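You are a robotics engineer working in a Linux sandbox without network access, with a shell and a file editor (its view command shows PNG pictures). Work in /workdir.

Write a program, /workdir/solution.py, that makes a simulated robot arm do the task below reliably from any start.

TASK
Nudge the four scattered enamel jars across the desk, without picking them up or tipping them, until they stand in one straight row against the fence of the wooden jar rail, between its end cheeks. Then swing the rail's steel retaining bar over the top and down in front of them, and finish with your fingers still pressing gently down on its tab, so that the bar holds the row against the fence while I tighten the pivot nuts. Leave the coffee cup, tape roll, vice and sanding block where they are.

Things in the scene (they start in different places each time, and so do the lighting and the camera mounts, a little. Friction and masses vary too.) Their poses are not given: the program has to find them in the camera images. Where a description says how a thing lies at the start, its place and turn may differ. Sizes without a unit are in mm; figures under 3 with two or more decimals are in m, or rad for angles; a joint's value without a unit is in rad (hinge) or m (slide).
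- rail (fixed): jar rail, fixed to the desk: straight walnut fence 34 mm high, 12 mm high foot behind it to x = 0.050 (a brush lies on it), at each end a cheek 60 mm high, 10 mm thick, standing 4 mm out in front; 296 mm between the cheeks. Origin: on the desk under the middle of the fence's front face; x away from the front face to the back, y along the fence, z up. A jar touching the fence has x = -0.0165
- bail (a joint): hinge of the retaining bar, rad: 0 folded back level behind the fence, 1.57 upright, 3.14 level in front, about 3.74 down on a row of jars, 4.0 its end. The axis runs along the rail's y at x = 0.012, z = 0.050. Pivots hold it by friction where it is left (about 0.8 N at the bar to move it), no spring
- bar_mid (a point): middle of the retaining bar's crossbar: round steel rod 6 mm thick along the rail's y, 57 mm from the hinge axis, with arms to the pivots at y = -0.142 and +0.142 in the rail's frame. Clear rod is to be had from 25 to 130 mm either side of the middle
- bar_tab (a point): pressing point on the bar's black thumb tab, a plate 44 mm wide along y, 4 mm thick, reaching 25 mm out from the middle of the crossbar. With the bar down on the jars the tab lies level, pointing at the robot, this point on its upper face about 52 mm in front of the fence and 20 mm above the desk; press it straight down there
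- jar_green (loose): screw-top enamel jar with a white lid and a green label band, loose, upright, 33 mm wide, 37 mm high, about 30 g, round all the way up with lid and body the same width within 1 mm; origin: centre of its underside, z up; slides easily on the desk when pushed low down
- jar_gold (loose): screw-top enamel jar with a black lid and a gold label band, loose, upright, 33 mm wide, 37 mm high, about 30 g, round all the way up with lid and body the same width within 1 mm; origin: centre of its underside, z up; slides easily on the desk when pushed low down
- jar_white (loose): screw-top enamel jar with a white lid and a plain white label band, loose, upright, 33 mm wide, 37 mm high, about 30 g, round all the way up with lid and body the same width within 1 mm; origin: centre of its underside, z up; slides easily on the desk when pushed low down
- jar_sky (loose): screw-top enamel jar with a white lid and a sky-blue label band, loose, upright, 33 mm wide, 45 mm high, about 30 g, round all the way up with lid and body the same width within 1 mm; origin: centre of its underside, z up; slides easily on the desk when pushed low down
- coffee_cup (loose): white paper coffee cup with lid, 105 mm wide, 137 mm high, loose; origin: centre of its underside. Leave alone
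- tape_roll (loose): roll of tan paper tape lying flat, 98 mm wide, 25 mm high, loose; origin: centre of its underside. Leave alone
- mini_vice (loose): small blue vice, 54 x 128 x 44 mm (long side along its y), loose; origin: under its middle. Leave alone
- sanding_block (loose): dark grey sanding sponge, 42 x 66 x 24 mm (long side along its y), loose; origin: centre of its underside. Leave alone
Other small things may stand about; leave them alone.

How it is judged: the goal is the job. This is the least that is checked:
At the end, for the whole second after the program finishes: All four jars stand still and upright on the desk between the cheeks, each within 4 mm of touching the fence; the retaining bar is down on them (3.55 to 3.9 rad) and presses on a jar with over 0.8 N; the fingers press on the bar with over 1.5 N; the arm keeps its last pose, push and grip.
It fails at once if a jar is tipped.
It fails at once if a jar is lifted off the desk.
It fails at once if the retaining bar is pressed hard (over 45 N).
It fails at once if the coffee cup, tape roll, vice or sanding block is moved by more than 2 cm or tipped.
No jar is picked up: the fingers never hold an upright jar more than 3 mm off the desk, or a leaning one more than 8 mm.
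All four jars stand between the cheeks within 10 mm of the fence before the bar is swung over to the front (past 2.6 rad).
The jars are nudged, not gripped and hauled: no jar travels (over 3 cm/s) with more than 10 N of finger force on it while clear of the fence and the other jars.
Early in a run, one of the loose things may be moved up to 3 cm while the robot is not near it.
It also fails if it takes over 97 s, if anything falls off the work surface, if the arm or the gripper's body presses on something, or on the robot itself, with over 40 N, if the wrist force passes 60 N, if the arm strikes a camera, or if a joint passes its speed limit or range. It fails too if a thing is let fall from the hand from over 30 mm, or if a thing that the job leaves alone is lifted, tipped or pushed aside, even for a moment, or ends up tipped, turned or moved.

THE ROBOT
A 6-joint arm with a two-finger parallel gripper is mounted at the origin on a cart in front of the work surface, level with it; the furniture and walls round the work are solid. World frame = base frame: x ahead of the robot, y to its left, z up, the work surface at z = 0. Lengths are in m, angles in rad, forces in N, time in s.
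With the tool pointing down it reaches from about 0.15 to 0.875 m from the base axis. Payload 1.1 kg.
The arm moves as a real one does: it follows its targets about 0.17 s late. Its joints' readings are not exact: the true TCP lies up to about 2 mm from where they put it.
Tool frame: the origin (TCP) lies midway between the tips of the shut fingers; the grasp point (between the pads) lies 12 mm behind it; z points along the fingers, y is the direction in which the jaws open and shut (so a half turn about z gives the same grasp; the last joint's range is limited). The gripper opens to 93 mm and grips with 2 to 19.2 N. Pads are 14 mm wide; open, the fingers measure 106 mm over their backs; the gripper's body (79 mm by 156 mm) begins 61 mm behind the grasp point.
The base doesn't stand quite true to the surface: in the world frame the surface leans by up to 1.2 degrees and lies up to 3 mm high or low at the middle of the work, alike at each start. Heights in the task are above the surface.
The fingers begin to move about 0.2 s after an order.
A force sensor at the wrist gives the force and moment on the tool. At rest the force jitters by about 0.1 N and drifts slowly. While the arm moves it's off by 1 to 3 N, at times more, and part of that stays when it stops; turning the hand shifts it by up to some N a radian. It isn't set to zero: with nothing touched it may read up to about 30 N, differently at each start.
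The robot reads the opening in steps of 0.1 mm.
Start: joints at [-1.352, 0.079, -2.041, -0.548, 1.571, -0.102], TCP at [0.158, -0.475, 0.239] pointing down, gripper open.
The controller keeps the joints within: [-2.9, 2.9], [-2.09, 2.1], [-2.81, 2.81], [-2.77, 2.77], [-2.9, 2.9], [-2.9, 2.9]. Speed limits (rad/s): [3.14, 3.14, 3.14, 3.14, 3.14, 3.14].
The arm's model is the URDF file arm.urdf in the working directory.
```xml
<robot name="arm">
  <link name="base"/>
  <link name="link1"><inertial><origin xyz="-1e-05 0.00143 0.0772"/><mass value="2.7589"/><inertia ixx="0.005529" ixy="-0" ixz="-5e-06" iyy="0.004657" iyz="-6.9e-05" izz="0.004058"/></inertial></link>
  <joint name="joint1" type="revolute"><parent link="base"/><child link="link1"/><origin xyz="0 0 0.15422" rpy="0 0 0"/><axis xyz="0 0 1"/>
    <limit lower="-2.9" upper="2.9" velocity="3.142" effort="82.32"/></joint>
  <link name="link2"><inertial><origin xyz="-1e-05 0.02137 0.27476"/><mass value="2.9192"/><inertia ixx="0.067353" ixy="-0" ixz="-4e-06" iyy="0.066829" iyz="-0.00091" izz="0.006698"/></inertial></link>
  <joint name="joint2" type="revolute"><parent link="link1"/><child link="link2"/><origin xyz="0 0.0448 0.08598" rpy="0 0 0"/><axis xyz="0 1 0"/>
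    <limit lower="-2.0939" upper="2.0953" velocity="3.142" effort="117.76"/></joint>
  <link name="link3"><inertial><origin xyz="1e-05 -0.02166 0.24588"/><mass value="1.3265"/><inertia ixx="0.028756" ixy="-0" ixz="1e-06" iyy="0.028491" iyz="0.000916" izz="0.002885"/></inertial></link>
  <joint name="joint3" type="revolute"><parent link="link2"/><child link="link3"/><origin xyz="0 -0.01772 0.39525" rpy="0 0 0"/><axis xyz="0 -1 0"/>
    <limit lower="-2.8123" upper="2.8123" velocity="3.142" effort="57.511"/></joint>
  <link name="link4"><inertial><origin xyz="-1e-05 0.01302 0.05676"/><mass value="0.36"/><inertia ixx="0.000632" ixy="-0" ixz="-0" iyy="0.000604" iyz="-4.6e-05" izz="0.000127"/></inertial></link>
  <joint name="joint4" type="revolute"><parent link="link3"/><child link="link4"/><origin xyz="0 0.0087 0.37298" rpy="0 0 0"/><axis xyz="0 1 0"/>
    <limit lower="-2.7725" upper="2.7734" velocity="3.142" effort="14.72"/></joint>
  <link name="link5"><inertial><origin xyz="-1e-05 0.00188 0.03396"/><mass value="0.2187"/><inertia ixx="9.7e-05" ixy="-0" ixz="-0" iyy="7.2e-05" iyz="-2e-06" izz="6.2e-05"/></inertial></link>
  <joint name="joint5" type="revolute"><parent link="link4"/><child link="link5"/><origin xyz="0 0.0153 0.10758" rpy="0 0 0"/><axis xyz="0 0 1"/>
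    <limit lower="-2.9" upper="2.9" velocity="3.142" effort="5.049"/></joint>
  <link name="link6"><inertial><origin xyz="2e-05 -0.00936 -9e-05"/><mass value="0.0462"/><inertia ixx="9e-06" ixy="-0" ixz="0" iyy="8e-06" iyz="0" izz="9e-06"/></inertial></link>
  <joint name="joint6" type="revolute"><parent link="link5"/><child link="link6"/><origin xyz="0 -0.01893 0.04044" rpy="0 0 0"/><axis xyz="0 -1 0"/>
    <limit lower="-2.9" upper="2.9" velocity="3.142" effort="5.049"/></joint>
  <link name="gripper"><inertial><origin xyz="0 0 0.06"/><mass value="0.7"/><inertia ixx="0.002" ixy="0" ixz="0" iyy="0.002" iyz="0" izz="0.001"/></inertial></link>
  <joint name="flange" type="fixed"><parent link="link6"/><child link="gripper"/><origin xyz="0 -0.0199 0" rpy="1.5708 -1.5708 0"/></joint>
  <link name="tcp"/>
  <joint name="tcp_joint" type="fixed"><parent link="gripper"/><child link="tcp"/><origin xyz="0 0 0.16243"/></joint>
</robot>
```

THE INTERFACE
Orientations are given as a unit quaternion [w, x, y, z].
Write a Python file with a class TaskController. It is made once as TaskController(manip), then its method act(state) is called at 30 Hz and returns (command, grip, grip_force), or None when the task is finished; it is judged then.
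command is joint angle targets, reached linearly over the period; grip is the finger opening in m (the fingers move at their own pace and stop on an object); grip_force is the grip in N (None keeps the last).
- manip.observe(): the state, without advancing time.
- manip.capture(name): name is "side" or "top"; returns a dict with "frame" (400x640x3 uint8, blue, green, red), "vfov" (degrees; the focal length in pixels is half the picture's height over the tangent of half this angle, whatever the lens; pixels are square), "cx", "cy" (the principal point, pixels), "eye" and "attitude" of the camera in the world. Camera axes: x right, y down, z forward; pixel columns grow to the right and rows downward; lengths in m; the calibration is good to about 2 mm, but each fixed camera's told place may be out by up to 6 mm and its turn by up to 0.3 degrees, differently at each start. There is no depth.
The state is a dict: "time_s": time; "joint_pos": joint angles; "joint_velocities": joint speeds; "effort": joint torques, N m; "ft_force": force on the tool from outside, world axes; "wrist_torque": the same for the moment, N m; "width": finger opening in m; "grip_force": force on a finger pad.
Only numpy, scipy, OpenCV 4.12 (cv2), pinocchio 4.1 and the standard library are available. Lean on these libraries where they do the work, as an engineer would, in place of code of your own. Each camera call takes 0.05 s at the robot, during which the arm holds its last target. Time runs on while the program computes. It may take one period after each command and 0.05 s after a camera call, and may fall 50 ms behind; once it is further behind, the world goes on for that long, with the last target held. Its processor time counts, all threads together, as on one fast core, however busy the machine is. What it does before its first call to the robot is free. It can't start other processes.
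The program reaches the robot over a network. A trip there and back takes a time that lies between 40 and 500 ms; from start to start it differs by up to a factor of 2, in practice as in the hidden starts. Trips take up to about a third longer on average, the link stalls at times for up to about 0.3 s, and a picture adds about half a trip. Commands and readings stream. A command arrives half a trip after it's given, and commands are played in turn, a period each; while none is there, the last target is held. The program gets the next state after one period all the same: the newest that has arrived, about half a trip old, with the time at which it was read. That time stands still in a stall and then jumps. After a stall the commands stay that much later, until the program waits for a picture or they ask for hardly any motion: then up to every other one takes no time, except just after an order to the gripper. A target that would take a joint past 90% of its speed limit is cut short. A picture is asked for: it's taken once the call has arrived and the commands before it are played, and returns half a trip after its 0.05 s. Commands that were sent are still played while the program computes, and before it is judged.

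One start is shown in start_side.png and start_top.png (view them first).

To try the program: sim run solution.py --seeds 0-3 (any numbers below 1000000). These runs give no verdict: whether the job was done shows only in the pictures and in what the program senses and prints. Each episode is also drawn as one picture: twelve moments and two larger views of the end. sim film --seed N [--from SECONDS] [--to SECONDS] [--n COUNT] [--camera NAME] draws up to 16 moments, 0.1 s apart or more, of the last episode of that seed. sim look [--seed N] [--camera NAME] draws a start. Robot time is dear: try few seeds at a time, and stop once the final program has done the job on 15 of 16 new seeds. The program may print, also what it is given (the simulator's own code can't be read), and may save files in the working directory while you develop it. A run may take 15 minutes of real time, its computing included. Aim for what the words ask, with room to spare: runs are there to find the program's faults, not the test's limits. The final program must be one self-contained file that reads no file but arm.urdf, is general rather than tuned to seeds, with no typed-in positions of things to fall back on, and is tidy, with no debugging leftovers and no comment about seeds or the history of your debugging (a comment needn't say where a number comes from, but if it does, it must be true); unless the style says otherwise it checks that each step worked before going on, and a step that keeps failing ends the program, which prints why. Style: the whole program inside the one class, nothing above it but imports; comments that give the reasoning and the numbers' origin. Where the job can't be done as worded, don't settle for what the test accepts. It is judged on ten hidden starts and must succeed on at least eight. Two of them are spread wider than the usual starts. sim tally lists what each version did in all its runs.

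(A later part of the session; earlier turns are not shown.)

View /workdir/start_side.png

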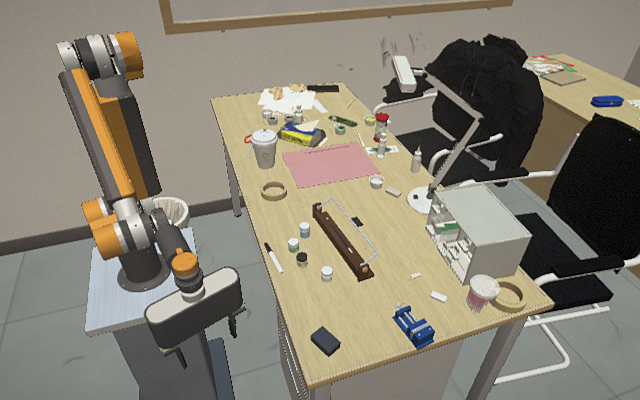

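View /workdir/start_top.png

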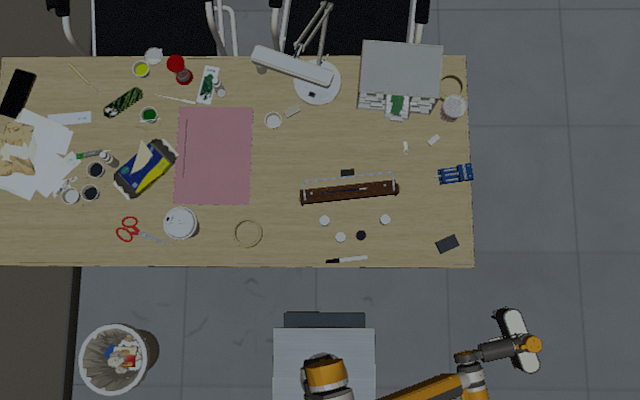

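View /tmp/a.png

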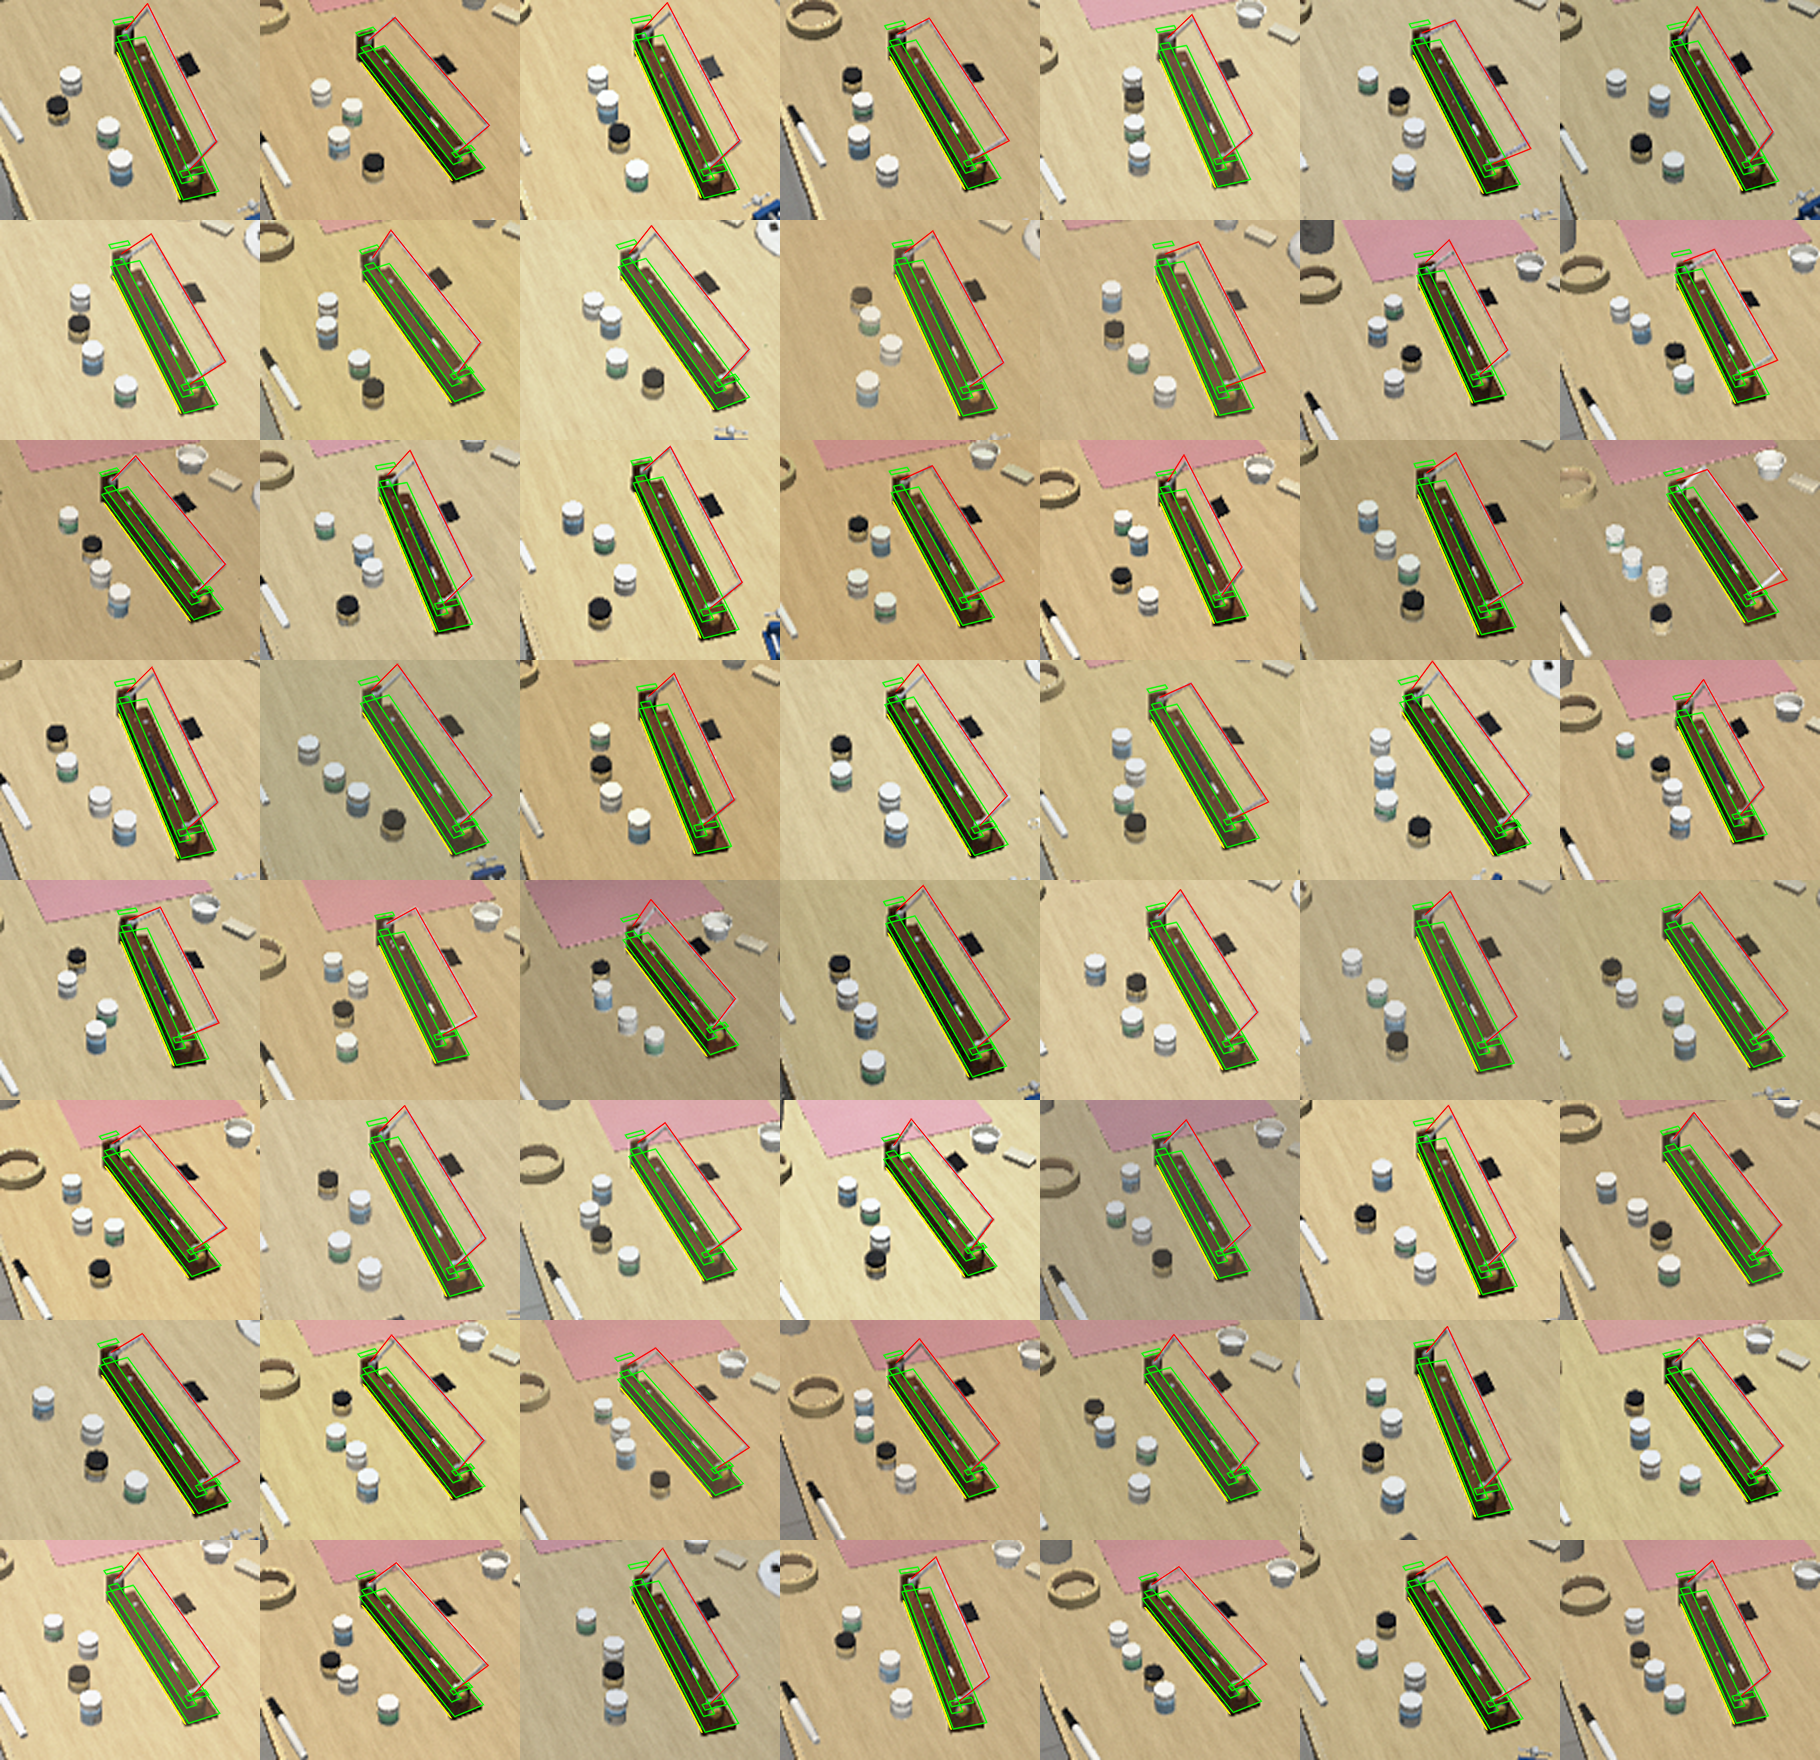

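```bash
cd /workdir; cat > dev/wrap.txt <<'E'

import pickle, time
_Base = TaskController
class _Spy:
    def __init__(s, m, shots): s.m = m; s.shots = shots
    def observe(s): return s.m.observe()
    def capture(s, n):
        c = s.m.capture(n); s.shots.append((n, c, s.m.observe())); return c
class TaskController(_Base):
    def __init__(s, m):
        s.shots = []; s.log = []; s.name = None
        super().__init__(_Spy(m, s.shots))
    def act(s, st):
        out = super().act(st)
        g = s.script; names = []
        while g is not None and getattr(g, 'gi_frame', None): names.append(g.__name__); g = g.gi_yieldfrom
        s.log.append(dict(st, tag='/'.join(names[1:]), cmd=s._to_rail(s.pose[:3]), tcp=s._to_rail(s._measured_tcp()), q=s.joints))
        if out is None:
            s.shots.append(('end', {n: s.manip.m.capture(n) for n in ('top', 'side')}, s.manip.observe()))
        if s.name is None: s.name = f'/workdir/dev/data/r_{time.time_ns()}.pkl'; print(s.name)
        if out is None or len(s.log) % 150 == 0:
            pickle.dump((s.log, s.shots, dict(rail=s.rail, desk_height=s.desk_height, desk_lean=s.desk_lean, pixel_shift=s.pixel_shift)), open(s.name, 'wb'))
        return out
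E
cat > dev/go.sh <<'E'
cd /workdir; cat solution.py dev/wrap.txt > dev/logged.py; sim run dev/logged.py --seeds $1
E
sh dev/go.sh 1
```

```text
seed 1: ran (69.26 s, 0.38 s of it while the program computed)
  peaks (forces smoothed over 0.04 s; joint_speed as a share of its limit): {'wrist_N': 9.72, 'joint_speed': 0.34}
  printed:
    /workdir/dev/data/r_1799225335276283382.pkl
      2.8 s  top camera out by [-4.0, 9.0] mm
     11.3 s  rail at [ 0.5848 -0.0619  0.1067], desk 2.1 mm high, leaning 1.05 deg
     13.1 s  jars at [[-74.0, 28.0], [-100.0, 90.0], [-122.0, -26.0], [-101.0, -87.0]] mm, 0 seated
     19.8 s  jar met the fence at [-15.2, 27.9] mm
     21.3 s  jars at [[-100.0, 90.0], [-122.0, -26.0], [-18.0, 27.0], [-101.0, -87.0]] mm, 1 seated
     27.4 s  jar met the fence at [-16.4, 90.0] mm
     28.9 s  jars at [[-122.0, -26.0], [-18.0, 27.0], [-18.0, 88.0], [-101.0, -87.0]] mm, 2 seated
     35.1 s  jar met the fence at [-16.8, -26.0] mm
     36.6 s  jars at [[-18.0, -28.0], [-18.0, 27.0], [-18.0, 88.0], [-101.0, -87.0]] mm, 3 seated
     42.8 s  jar met the fence at [-16.0, -87.0] mm
     44.3 s  jars at [[-18.0, -28.0], [-18.0, 27.0], [-18.0, 88.0], [-19.0, -86.0]] mm, 4 seated
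     44.5 s  bar at 0.56 rad
     53.4 s  the arm is held off its target
     53.4 s  fingers 5.8 mm apart, rod held: True
     67.4 s  DONE: pressing with 5.1 N, tab 19.2 mm high
seed 1 drawn, picture: /workdir/pics/film_7_1.png
1 run
```

View /workdir/pics/film_7_1.png

```bash
cd /workdir; cat > dev/show.py <<'E'
import sys,pickle,glob,numpy as np
np.set_printoptions(precision=2,suppress=True,linewidth=200)
f=sorted(glob.glob('/workdir/dev/data/r_*'))[int(sys.argv[1])] if len(sys.argv[1])<4 else sys.argv[1]
log,shots,fin=pickle.load(open(f,'rb'))
a,b,st=map(float,sys.argv[2:5]);L=[l for l in log if a<=l['time_s']<=b]
for l in L[::int(st)]: print('%.2f'%l['time_s'],l['tag'],l['cmd']*1e3,l['tcp']*1e3,l['ft_force']-L[0]['ft_force'],'w %.1f g %.1f'%(l['width']*1e3,l['grip_force']))
E
python3 dev/show.py -1 46.5 68 5; python3 dev/show.py -1 16.5 20 3
```

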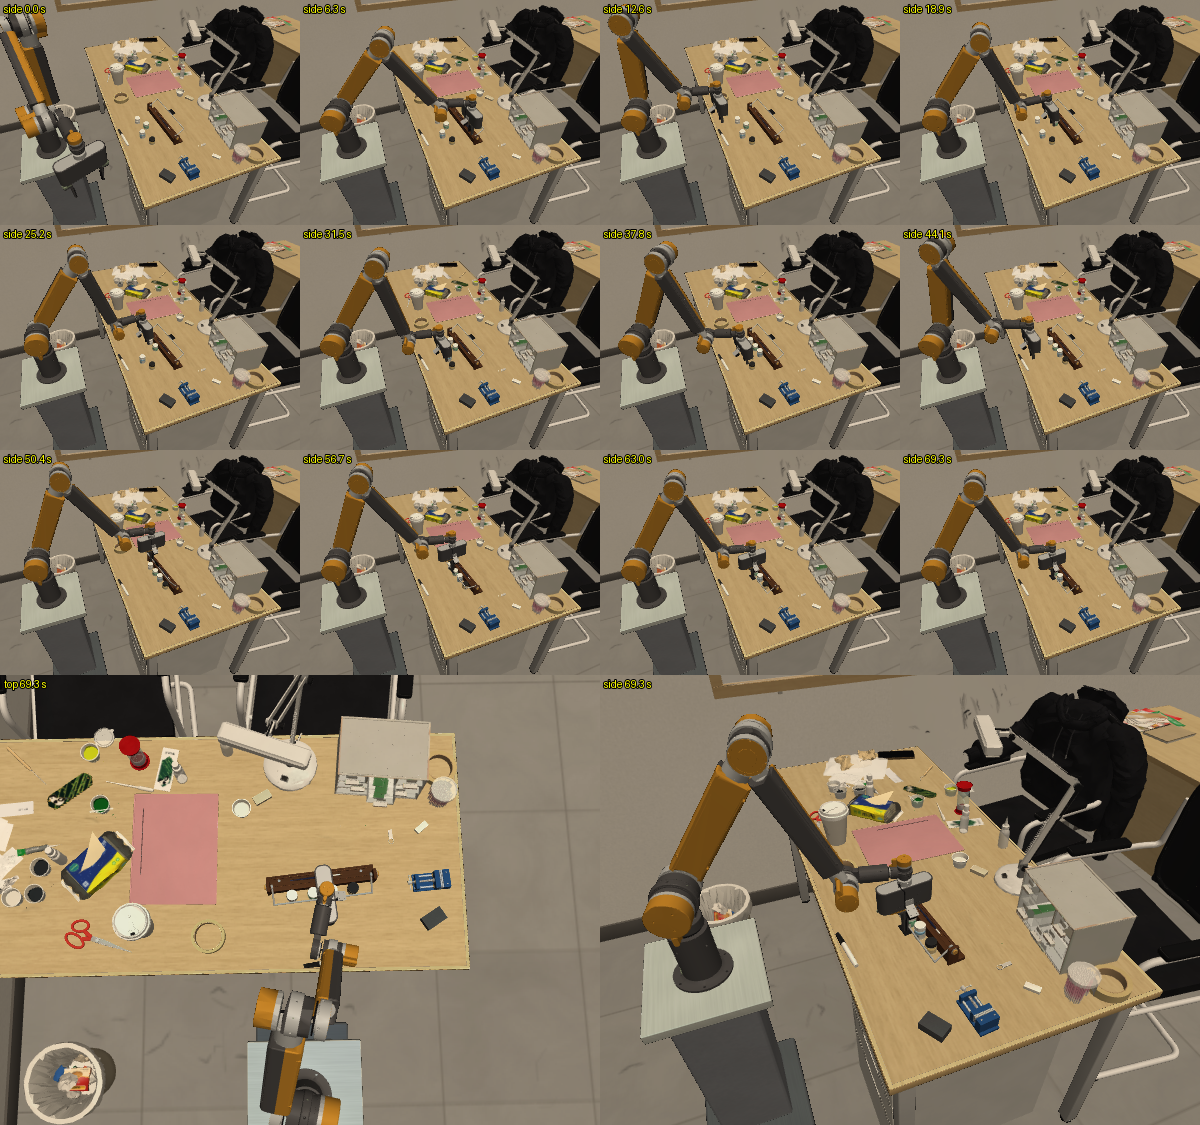

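```text
46.52 _swing_bar/_glide [60.29 60.   94.67] [ 59.04  58.79 130.28] [0. 0. 0.] w 24.0 g 0.0
46.69 _swing_bar/_glide [60.29 60.   73.84] [ 61.04  59.18 115.85] [ 0.85 -0.16 -0.97] w 24.0 g 0.0
46.86 _swing_bar/_glide [60.29 60.   68.28] [60.36 59.67 92.1 ] [ 0.58  0.22 -1.22] w 24.0 g 0.0
47.02 _swing_bar/_settle [60.29 60.   68.28] [59.81 59.93 73.55] [-0.09  0.   -0.87] w 24.0 g 0.0
47.19 _swing_bar/_settle [60.29 60.   68.28] [60.24 59.94 68.98] [ 0.31 -0.07 -0.84] w 24.0 g 0.0
47.36 _swing_bar/_settle [60.29 60.   68.28] [60.58 59.95 68.94] [ 0.35 -0.19 -0.87] w 24.0 g 0.0
47.52 _swing_bar/_set_fingers [60.29 60.   68.28] [60.38 59.98 68.58] [ 0.44 -0.09 -0.89] w 24.0 g 0.0
47.69 _swing_bar/_set_fingers [60.29 60.   68.28] [60.32 60.   68.39] [ 0.31 -0.26 -0.84] w 24.0 g 0.0
47.87 _swing_bar/_set_fingers [60.29 60.   68.28] [59.89 59.98 68.02] [-7.07 -1.33 -4.18] w 10.7 g 4.4
48.02 _swing_bar/_glide [60.26 60.   68.33] [58.38 60.04 66.3 ] [-1.48 -1.69 -2.39] w 5.8 g 4.0
48.19 _swing_bar/_glide [58.22 60.   71.22] [58.39 60.05 66.3 ] [-1.5  -2.13 -2.32] w 5.8 g 4.0
48.36 _swing_bar/_glide [53.06 60.   77.39] [58.38 60.06 66.3 ] [-1.51 -2.58 -2.39] w 5.8 g 4.0
48.52 _swing_bar/_glide [46.88 60.   82.95] [56.24 60.12 69.76] [-0.72 -3.6  -4.27] w 5.8 g 4.0
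48.69 _swing_bar/_glide [39.96 60.   87.55] [51.22 60.24 76.38] [-1.64 -3.17 -5.89] w 5.8 g 4.0
48.86 _swing_bar/_glide [32.44 60.   91.1 ] [45.27 60.26 82.34] [-1.65 -3.08 -6.52] w 5.8 g 4.0
49.02 _swing_bar/_glide [24.49 60.   93.51] [38.67 60.26 87.32] [-0.68 -3.13 -6.51] w 5.8 g 4.0
49.19 _swing_bar/_glide [16.27 60.   94.74] [31.62 60.26 91.28] [-0.12 -2.69 -6.89] w 5.8 g 4.0
49.36 _swing_bar/_glide [ 7.96 60.   94.75] [24.22 60.25 94.17] [ 0.58 -1.88 -5.95] w 5.8 g 4.0
49.52 _swing_bar/_glide [-0.27 60.   93.56] [16.61 60.24 95.98] [ 1.55 -1.46 -3.64] w 5.8 g 4.0
49.69 _swing_bar/_glide [-8.23 60.   91.18] [ 8.98 60.24 96.67] [ 1.91 -0.88 -0.13] w 5.8 g 4.0
49.86 _swing_bar/_glide [-15.76  60.    87.66] [ 0.81 60.24 95.53] [0.69 0.09 4.55] w 5.8 g 4.0
50.02 _swing_bar/_glide [-22.7   60.    83.09] [-7.18 60.25 93.14] [-1.34  0.69  6.83] w 5.8 g 4.0
50.19 _swing_bar/_glide [-28.9   60.    77.55] [-15.2   60.22  89.09] [-2.74 -0.14  6.43] w 5.8 g 4.0
50.36 _swing_bar/_glide [-34.22  60.    71.17] [-22.81  60.2   83.83] [-4.21 -0.56  6.37] w 5.8 g 4.0
50.52 _swing_bar/_glide [-38.56  60.    64.08] [-28.92  60.2   78.64] [-2.36 -0.24  3.41] w 5.8 g 4.0
50.69 _swing_bar/_glide [-41.69  60.    56.96] [-35.58  60.22  70.73] [-5.96 -0.34  4.39] w 5.8 g 4.0
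50.86 _swing_bar/_glide [-42.59  60.    54.41] [-40.37  60.24  62.98] [-5.64 -0.44  2.78] w 5.8 g 4.0
51.02 _swing_bar/_settle [-42.59  60.    54.39] [-43.36  60.24  56.33] [-4.42 -0.49  1.45] w 5.8 g 4.0
51.19 _swing_bar/_settle [-42.59  60.    54.39] [-44.19  60.24  53.92] [-4.78 -0.47  1.25] w 5.8 g 4.0
51.36 _swing_bar/_settle [-42.59  60.    54.39] [-44.28  60.24  53.63] [-5.   -0.74  1.32] w 5.8 g 4.0
51.52 _swing_bar/_settle [-42.59  60.    54.39] [-44.29  60.24  53.61] [-5.02 -0.51  1.35] w 5.8 g 4.0
51.69 _swing_bar/_settle [-42.59  60.    54.39] [-44.29  60.24  53.61] [-5.02 -0.61  1.4 ] w 5.8 g 4.0
51.86 _swing_bar/_settle [-42.59  60.    54.39] [-44.29  60.24  53.61] [-5.09 -0.53  1.32] w 5.8 g 4.0
52.02 _swing_bar/_settle [-42.59  60.    54.39] [-44.29  60.24  53.61] [-5.17 -0.58  1.3 ] w 5.8 g 4.0
52.19 _swing_bar/_settle [-42.59  60.    54.39] [-44.29  60.24  53.61] [-5.06 -0.55  1.36] w 5.8 g 4.0
52.36 _swing_bar/_settle [-42.59  60.    54.39] [-44.29  60.24  53.61] [-4.98 -0.56  1.3 ] w 5.8 g 4.0
52.52 _swing_bar/_settle [-42.59  60.    54.39] [-44.29  60.24  53.61] [-5.01 -0.52  1.28] w 5.8 g 4.0
52.69 _swing_bar/_settle [-42.59  60.    54.39] [-44.29  60.24  53.61] [-5.07 -0.46  1.35] w 5.8 g 4.0
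52.86 _swing_bar/_settle [-42.59  60.    54.39] [-44.29  60.24  53.61] [-5.08 -0.63  1.32] w 5.8 g 4.0
53.02 _swing_bar/_settle [-42.59  60.    54.39] [-44.29  60.24  53.6 ] [-5.13 -0.62  1.24] w 5.8 g 4.0
53.19 _swing_bar/_settle [-42.59  60.    54.39] [-44.29  60.24  53.6 ] [-4.96 -0.6   1.27] w 5.8 g 4.0
53.36 _swing_bar/_settle [-42.59  60.    54.39] [-44.29  60.24  53.61] [-5.06 -0.65  1.2 ] w 5.8 g 4.0
53.52 _swing_bar/_set_fingers [-42.59  60.    54.39] [-44.29  60.24  53.61] [-5.06 -0.53  1.25] w 5.8 g 4.0
53.69 _swing_bar/_set_fingers [-42.59  60.    54.39] [-44.29  60.24  53.61] [-5.07 -0.52  1.34] w 5.8 g 4.0
53.86 _swing_bar/_set_fingers [-42.59  60.    54.39] [-43.41  60.15  54.13] [ 0.52 -0.2  -0.78] w 14.6 g 0.0
54.02 _swing_bar/_glide [-42.59  60.    54.57] [-42.94  60.05  54.26] [ 0.32 -0.25 -0.81] w 15.9 g 0.0
54.19 _swing_bar/_glide [-42.59  60.18  64.46] [-42.68  59.99  54.37] [ 0.45 -0.21 -0.95] w 16.0 g 0.0
54.36 _swing_bar/_glide [-42.59  60.6   87.05] [-43.07  60.08  54.57] [ 0.64 -0.22 -1.4 ] w 16.0 g 0.0
54.52 _swing_bar/_glide [-42.59  61.02 110.38] [-43.17  60.33  66.84] [ 0.56 -0.22 -1.46] w 16.0 g 0.0
54.69 _swing_bar/_glide [-42.59  61.36 128.93] [-42.35  60.56  89.46] [-0.03  0.11 -0.96] w 16.0 g 0.0
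54.86 _hold_bar_down/_glide [-42.65  61.02 131.97] [-42.17  60.94 112.42] [ 0.52 -0.43 -0.85] w 16.0 g 0.0
55.02 _hold_bar_down/_glide [-45.86  40.07 131.97] [-41.96  61.19 128.35] [ 0.47  0.08 -0.06] w 16.0 g 0.0
55.20 _hold_bar_down/_glide [-51.27   4.8  131.97] [-43.14  58.04 131.23] [ 0.25  0.66 -0.96] w 14.8 g 0.0
55.36 _hold_bar_down/_glide [-52.     0.   131.79] [-46.75  33.65 131.84] [ 0.58 -0.08 -0.39] w 0.7 g 0.0
55.52 _hold_bar_down/_glide [-52.    -0.   121.89] [-50.7    6.72 133.  ] [ 0.39 -0.8  -0.75] w 0.4 g 0.0
55.69 _hold_bar_down/_glide [-52.     0.   101.32] [-51.55   0.8  131.28] [ 0.28 -0.18 -0.69] w 0.4 g 0.0
55.86 _hold_bar_down/_glide [-52.   0.  95.] [-50.79   0.14 119.34] [ 0.42 -0.39 -0.32] w 0.4 g 0.0
56.02 _hold_bar_down/_glide [-52.     0.    92.67] [-52.22   0.29 100.75] [ 0.03 -0.23 -1.13] w 0.4 g 0.0
56.19 _hold_bar_down/_glide [-52.   0.  85.] [-52.02   0.12  95.32] [ 0.35 -0.03 -0.63] w 0.4 g 0.0
56.36 _hold_bar_down/_glide [-52.    -0.    76.67] [-51.62  -0.07  91.98] [ 0.36  0.08 -0.55] w 0.4 g 0.0
56.52 _hold_bar_down/_glide [-52.    -0.    68.33] [-51.85  -0.16  84.22] [ 0.16 -0.55 -0.95] w 0.4 g 0.1
56.70 _hold_bar_down/_glide [-52.  -0.  60.] [-52.01  -0.27  75.35] [ 0.48  0.05 -0.82] w 0.4 g 0.1
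56.86 _hold_bar_down/_glide [-52.    -0.    51.67] [-52.06  -0.4   67.43] [ 0.36  0.47 -0.26] w 0.4 g 0.1
57.02 _hold_bar_down/_glide [-52.    -0.    43.33] [-52.1   -0.53  59.11] [ 0.34 -0.42 -0.58] w 0.4 g 0.1
57.19 _hold_bar_down/_glide [-52.   0.  35.] [-52.03  -0.27  50.79] [ 0.54  0.4  -0.94] w 0.4 g 0.1
57.36 _hold_bar_down/_glide [-52.    0.   28.8] [-51.83  -0.15  42.58] [ 0.92  0.12 -0.46] w 0.4 g 0.2
57.53 _hold_bar_down/_settle [-52.  -0.  28.] [-51.94  -0.02  33.98] [ 0.72  0.15 -0.57] w 0.4 g 0.2
57.69 _hold_bar_down/_settle [-52.  -0.  28.] [-52.16   0.05  29.06] [ 0.93 -0.08 -0.67] w 0.4 g 0.2
57.86 _hold_bar_down/_mean_force [-52.  -0.  28.] [-52.04   0.03  28.19] [ 0.72  0.13 -0.34] w 0.4 g 0.1
58.02 _hold_bar_down/_feel [-52.   -0.   27.9] [-52.01   0.02  28.12] [ 0.58  0.09 -0.4 ] w 0.4 g 0.1
58.19 _hold_bar_down/_feel [-52.    -0.01  27.4 ] [-52.     0.02  28.06] [ 0.6   0.13 -0.4 ] w 0.4 g 0.2
58.36 _hold_bar_down/_feel [-52.    -0.02  26.9 ] [-52.     0.01  27.84] [ 0.63  0.11 -0.33] w 0.4 g 0.2
58.52 _hold_bar_down/_feel [-52.    -0.03  26.4 ] [-52.05   0.01  27.32] [ 0.69 -0.08 -0.47] w 0.4 g 0.2
58.69 _hold_bar_down/_feel [-52.    -0.04  25.9 ] [-52.08   0.01  26.8 ] [ 0.8  -0.18 -0.36] w 0.4 g 0.2
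58.86 _hold_bar_down/_feel [-52.    -0.05  25.4 ] [-52.1    0.01  26.28] [ 0.98 -0.13 -0.7 ] w 0.4 g 0.2
59.02 _hold_bar_down/_feel [-52.    -0.06  24.9 ] [-52.12   0.01  25.77] [ 0.79 -0.16 -0.62] w 0.4 g 0.2
59.19 _hold_bar_down/_feel [-52.    -0.07  24.4 ] [-52.14   0.01  25.26] [ 0.75 -0.29 -0.42] w 0.4 g 0.2
59.36 _hold_bar_down/_feel [-52.    -0.07  23.9 ] [-52.17   0.    24.75] [ 0.75 -0.12 -0.4 ] w 0.4 g 0.2
59.52 _hold_bar_down/_feel [-52.    -0.08  23.4 ] [-52.19   0.    24.23] [ 0.76 -0.14 -0.56] w 0.4 g 0.2
59.69 _hold_bar_down/_feel [-52.    -0.09  22.9 ] [-52.22   0.    23.72] [ 0.76  0.03 -0.39] w 0.4 g 0.2
59.86 _hold_bar_down/_feel [-52.   -0.1  22.4] [-52.24   0.    23.2 ] [ 0.68 -0.07 -0.58] w 0.4 g 0.2
60.02 _hold_bar_down/_feel [-52.    -0.11  21.9 ] [-52.23  -0.01  22.7 ] [ 0.58  0.03 -0.6 ] w 0.4 g 0.2
60.19 _hold_bar_down/_feel [-52.    -0.12  21.4 ] [-52.07  -0.02  22.29] [ 0.6   0.07 -0.5 ] w 0.4 g 0.2
60.36 _hold_bar_down/_feel [-52.    -0.13  20.9 ] [-51.97  -0.07  21.87] [ 0.82  0.   -0.43] w 0.4 g 0.2
60.53 _hold_bar_down/_feel [-52.    -0.14  20.4 ] [-51.91  -0.1   21.39] [ 0.51 -0.21 -0.5 ] w 0.4 g 0.2
60.69 _hold_bar_down/_feel [-52.    -0.15  19.9 ] [-51.94  -0.1   20.89] [ 0.71 -0.16 -0.45] w 0.4 g 0.2
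60.86 _hold_bar_down/_feel [-52.    -0.16  19.4 ] [-51.94  -0.11  20.39] [ 0.75 -0.26 -0.21] w 0.4 g 0.3
61.02 _hold_bar_down/_feel [-52.    -0.17  18.9 ] [-51.79  -0.14  20.02] [0.92 0.29 0.2 ] w 0.4 g 0.5
61.19 _hold_bar_down/_feel [-52.    -0.18  18.4 ] [-51.64  -0.16  19.7 ] [0.45 0.81 1.37] w 0.4 g 1.1
61.36 _hold_bar_down/_wait [-52.    -0.16  19.34] [-51.5   -0.17  19.38] [0.06 0.99 3.29] w 0.4 g 2.1
61.52 _hold_bar_down/_wait [-52.    -0.16  19.34] [-51.46  -0.17  19.29] [0.05 1.31 3.82] w 0.4 g 2.3
61.69 _hold_bar_down/_mean_force [-52.    -0.16  19.34] [-51.48  -0.16  19.27] [0.83 1.11 4.22] w 0.4 g 2.5
61.86 _hold_bar_down/_wait [-52.    -0.16  19.25] [-51.48  -0.16  19.27] [0.84 1.23 4.49] w 0.4 g 2.6
62.02 _hold_bar_down/_wait [-52.    -0.16  19.25] [-51.48  -0.16  19.27] [0.94 1.17 4.44] w 0.4 g 2.6
62.24 _hold_bar_down/_wait [-52.    -0.16  19.17] [-51.48  -0.17  19.27] [0.8  1.27 4.48] w 0.4 g 2.6
62.41 _hold_bar_down/_wait [-52.    -0.16  19.17] [-51.48  -0.17  19.27] [0.93 1.26 4.32] w 0.4 g 2.6
62.58 _hold_bar_down/_mean_force [-52.    -0.16  19.17] [-51.48  -0.17  19.27] [0.89 1.04 4.42] w 0.4 g 2.6
62.74 _hold_bar_down/_wait [-52.    -0.16  19.09] [-51.47  -0.16  19.27] [0.93 1.16 4.41] w 0.4 g 2.6
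62.91 _hold_bar_down/_wait [-52.    -0.16  19.09] [-51.48  -0.17  19.27] [0.82 1.23 4.32] w 0.4 g 2.6
63.08 _hold_bar_down/_mean_force [-52.    -0.16  19.09] [-51.48  -0.17  19.27] [0.7  1.11 4.35] w 0.4 g 2.6
63.24 _hold_bar_down/_wait [-52.    -0.16  19.  ] [-51.48  -0.16  19.27] [1.01 1.1  4.36] w 0.4 g 2.6
63.41 _hold_bar_down/_wait [-52.    -0.16  19.  ] [-51.48  -0.17  19.27] [0.87 1.2  4.38] w 0.4 g 2.6
63.58 _hold_bar_down/_mean_force [-52.    -0.16  19.  ] [-51.48  -0.16  19.26] [0.85 1.1  4.41] w 0.4 g 2.6
63.74 _hold_bar_down/_wait [-52.    -0.17  18.92] [-51.48  -0.16  19.27] [0.9  1.1  4.51] w 0.4 g 2.6
63.91 _hold_bar_down/_wait [-52.    -0.17  18.92] [-51.48  -0.17  19.27] [0.75 1.28 4.43] w 0.4 g 2.6
64.08 _hold_bar_down/_mean_force [-52.    -0.17  18.92] [-51.48  -0.17  19.27] [1.   1.17 4.25] w 0.4 g 2.6
64.24 _hold_bar_down/_wait [-52.    -0.17  18.84] [-51.48  -0.16  19.26] [0.91 1.09 4.42] w 0.4 g 2.6
64.41 _hold_bar_down/_wait [-52.    -0.17  18.84] [-51.48  -0.16  19.27] [0.96 1.12 4.45] w 0.4 g 2.6
64.58 _hold_bar_down/_wait [-52.    -0.17  18.76] [-51.48  -0.17  19.27] [0.87 1.04 4.31] w 0.4 g 2.6
64.74 _hold_bar_down/_wait [-52.    -0.17  18.76] [-51.48  -0.16  19.27] [0.9  1.2  4.55] w 0.4 g 2.6
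64.91 _hold_bar_down/_mean_force [-52.    -0.17  18.76] [-51.48  -0.16  19.27] [0.97 1.16 4.4 ] w 0.4 g 2.6
65.08 _hold_bar_down/_wait [-52.    -0.17  18.76] [-51.48  -0.17  19.27] [0.89 1.09 4.43] w 0.4 g 2.6
65.24 _hold_bar_down/_wait [-52.    -0.17  18.76] [-51.48  -0.17  19.27] [0.92 1.13 4.31] w 0.4 g 2.6
65.41 _hold_bar_down/_mean_force [-52.    -0.17  18.76] [-51.48  -0.16  19.27] [1.07 1.17 4.33] w 0.4 g 2.6
65.58 _hold_bar_down/_wait [-52.    -0.17  18.67] [-51.48  -0.17  19.27] [0.82 1.24 4.31] w 0.4 g 2.6
65.74 _hold_bar_down/_wait [-52.    -0.17  18.67] [-51.48  -0.16  19.27] [0.89 1.2  4.42] w 0.4 g 2.6
65.91 _hold_bar_down/_mean_force [-52.    -0.17  18.67] [-51.47  -0.17  19.27] [0.67 1.16 4.26] w 0.4 g 2.5
66.08 _hold_bar_down/_wait [-52.    -0.17  18.59] [-51.47  -0.17  19.27] [0.62 1.17 4.31] w 0.4 g 2.5
66.24 _hold_bar_down/_wait [-52.    -0.17  18.59] [-51.47  -0.17  19.27] [0.61 1.15 4.32] w 0.4 g 2.5
66.41 _hold_bar_down/_mean_force [-52.    -0.17  18.59] [-51.47  -0.17  19.27] [0.48 1.17 4.15] w 0.4 g 2.5
66.57 _hold_bar_down/_wait [-52.    -0.17  18.49] [-51.44  -0.17  19.19] [0.33 1.32 4.97] w 0.4 g 2.8
66.74 _hold_bar_down/_wait [-52.    -0.17  18.49] [-51.44  -0.17  19.19] [0.48 1.37 4.93] w 0.4 g 2.8
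66.91 _hold_bar_down/_wait [-52.    -0.17  18.49] [-51.43  -0.17  19.2 ] [0.25 1.31 4.73] w 0.4 g 2.7
67.08 _hold_bar_down/_wait [-52.    -0.17  18.49] [-51.43  -0.17  19.19] [0.32 1.42 4.64] w 0.4 g 2.7
67.24 _hold_bar_down/_mean_force [-52.    -0.17  18.49] [-51.43  -0.17  19.2 ] [0.32 1.41 4.7 ] w 0.4 g 2.7
16.52 _line_up_jars/_push/_feel [-40.1  28.    8. ] [-40.86  27.98   8.  ] [0. 0. 0.] w 22.0 g 0.0
16.62 _line_up_jars/_push/_feel [-39.8  28.    8. ] [-40.71  27.99   8.  ] [0.2  0.16 0.14] w 22.0 g 0.0
16.72 _line_up_jars/_push/_feel [-39.5  28.    8. ] [-40.44  27.99   8.  ] [0.11 0.17 0.11] w 22.0 g 0.0
16.82 _line_up_jars/_push/_feel [-39.2  28.    8. ] [-40.15  28.     8.  ] [-0.06  0.05  0.15] w 22.0 g 0.0
16.92 _line_up_jars/_push/_feel [-38.9  28.    8. ] [-39.85  28.01   8.  ] [0.21 0.04 0.16] w 22.0 g 0.0
17.02 _line_up_jars/_push/_feel [-38.6  28.    8. ] [-39.55  27.99   8.  ] [0.12 0.07 0.05] w 22.0 g 0.0
17.12 _line_up_jars/_push/_feel [-38.3  28.    8. ] [-39.25  28.     8.  ] [0.14 0.03 0.02] w 22.0 g 0.0
17.22 _line_up_jars/_push/_feel [-38.  28.   8.] [-38.95  28.     8.  ] [0.06 0.08 0.05] w 22.0 g 0.0
17.32 _line_up_jars/_push/_feel [-37.7  28.    8. ] [-38.65  28.01   8.  ] [0.16 0.06 0.06] w 22.0 g 0.0
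17.42 _line_up_jars/_push/_feel [-37.4  28.    8. ] [-38.35  28.01   8.  ] [ 0.06  0.14 -0.03] w 22.0 g 0.0
17.52 _line_up_jars/_push/_feel [-37.1  28.    8. ] [-38.05  28.01   8.  ] [ 0.29  0.12 -0.  ] w 22.0 g 0.0
17.62 _line_up_jars/_push/_feel [-36.8  28.    8. ] [-37.75  27.99   8.  ] [ 0.08  0.17 -0.01] w 22.0 g 0.0
17.73 _line_up_jars/_push/_feel [-36.5  28.    8. ] [-37.42  28.     8.  ] [0.15 0.34 0.05] w 22.0 g 0.0
17.82 _line_up_jars/_push/_feel [-36.2  28.    8. ] [-37.15  28.     8.  ] [ 0.09  0.15 -0.1 ] w 22.0 g 0.0
17.92 _line_up_jars/_push/_feel [-35.9  28.    8. ] [-36.84  28.     8.  ] [0.35 0.25 0.06] w 22.0 g 0.0
18.02 _line_up_jars/_push/_feel [-35.6  28.    8. ] [-36.54  28.01   8.  ] [0.1  0.18 0.08] w 22.0 g 0.0
18.12 _line_up_jars/_push/_feel [-35.3  28.    8. ] [-36.24  28.01   8.  ] [0.31 0.08 0.09] w 22.0 g 0.0
18.23 _line_up_jars/_push/_feel [-35.  28.   8.] [-35.93  27.99   8.  ] [0.11 0.06 0.16] w 22.0 g 0.0
18.32 _line_up_jars/_push/_feel [-34.7  28.    8. ] [-35.65  27.99   8.  ] [0.18 0.12 0.03] w 22.0 g 0.0
18.42 _line_up_jars/_push/_feel [-34.4  28.    8. ] [-35.35  28.     8.  ] [0.07 0.   0.1 ] w 22.0 g 0.0
18.52 _line_up_jars/_push/_feel [-34.1  28.    8. ] [-35.06  28.     7.99] [0.04 0.05 0.22] w 22.0 g 0.1
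18.62 _line_up_jars/_push/_feel [-33.8  28.    8. ] [-34.86  27.97   7.93] [-0.21  0.09  0.25] w 22.0 g 0.2
18.72 _line_up_jars/_push/_feel [-33.5  28.    8. ] [-34.7   27.93   7.87] [-0.99 -0.23  0.67] w 22.0 g 0.5
18.82 _line_up_jars/_push/_feel [-34.25  28.     8.  ] [-34.55  27.9    7.8 ] [-2.04 -0.48  1.14] w 22.0 g 0.9
18.91 _line_up_jars/_push/_glide [-35.05  28.     8.  ] [-34.42  27.86   7.73] [-3.   -0.71  1.74] w 22.0 g 1.4
19.02 _line_up_jars/_push/_glide [-38.55  28.     8.  ] [-34.31  27.84   7.67] [-4.21 -0.86  2.47] w 22.0 g 1.9
19.12 _line_up_jars/_push/_glide [-43.27  28.     8.  ] [-34.31  27.83   7.67] [-4.36 -0.8   2.48] w 22.0 g 1.9
19.22 _line_up_jars/_push/_glide [-45.53  28.     8.  ] [-34.64  28.1    7.72] [-0.49 -0.67  1.09] w 22.0 g 0.7
19.32 _line_up_jars/_push/_glide [-45.81  28.     8.4 ] [-37.55  28.94   7.36] [ 0.74 -0.09 -0.07] w 22.0 g 0.0
19.42 _line_up_jars/_push/_glide [-46.04  28.    16.  ] [-41.77  28.92   7.39] [ 0.36  0.05 -0.03] w 22.0 g 0.0
19.52 _line_up_jars/_push/_glide [-46.7   28.    38.27] [-44.27  28.58   7.71] [0.27 0.06 0.01] w 22.0 g 0.0
19.62 _line_up_jars/_push/_glide [-47.44  28.    62.79] [-45.44  28.31   9.46] [ 0.19 -0.02 -0.42] w 22.0 g 0.0
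19.72 _line_up_jars/_push/_glide [-47.76  28.    73.76] [-46.66  28.34  16.84] [-0.17 -0.08 -0.75] w 22.0 g 0.0
19.82 _line_up_jars/_stand_back/_glide [-49.45  28.    75.04] [-48.12  28.16  35.64] [ 1.04 -0.42 -0.31] w 22.0 g 0.0
19.92 _line_up_jars/_stand_back/_glide [-57.02  28.    75.73] [-47.38  27.8   57.56] [ 0.31 -0.2   0.89] w 22.0 g 0.0
```

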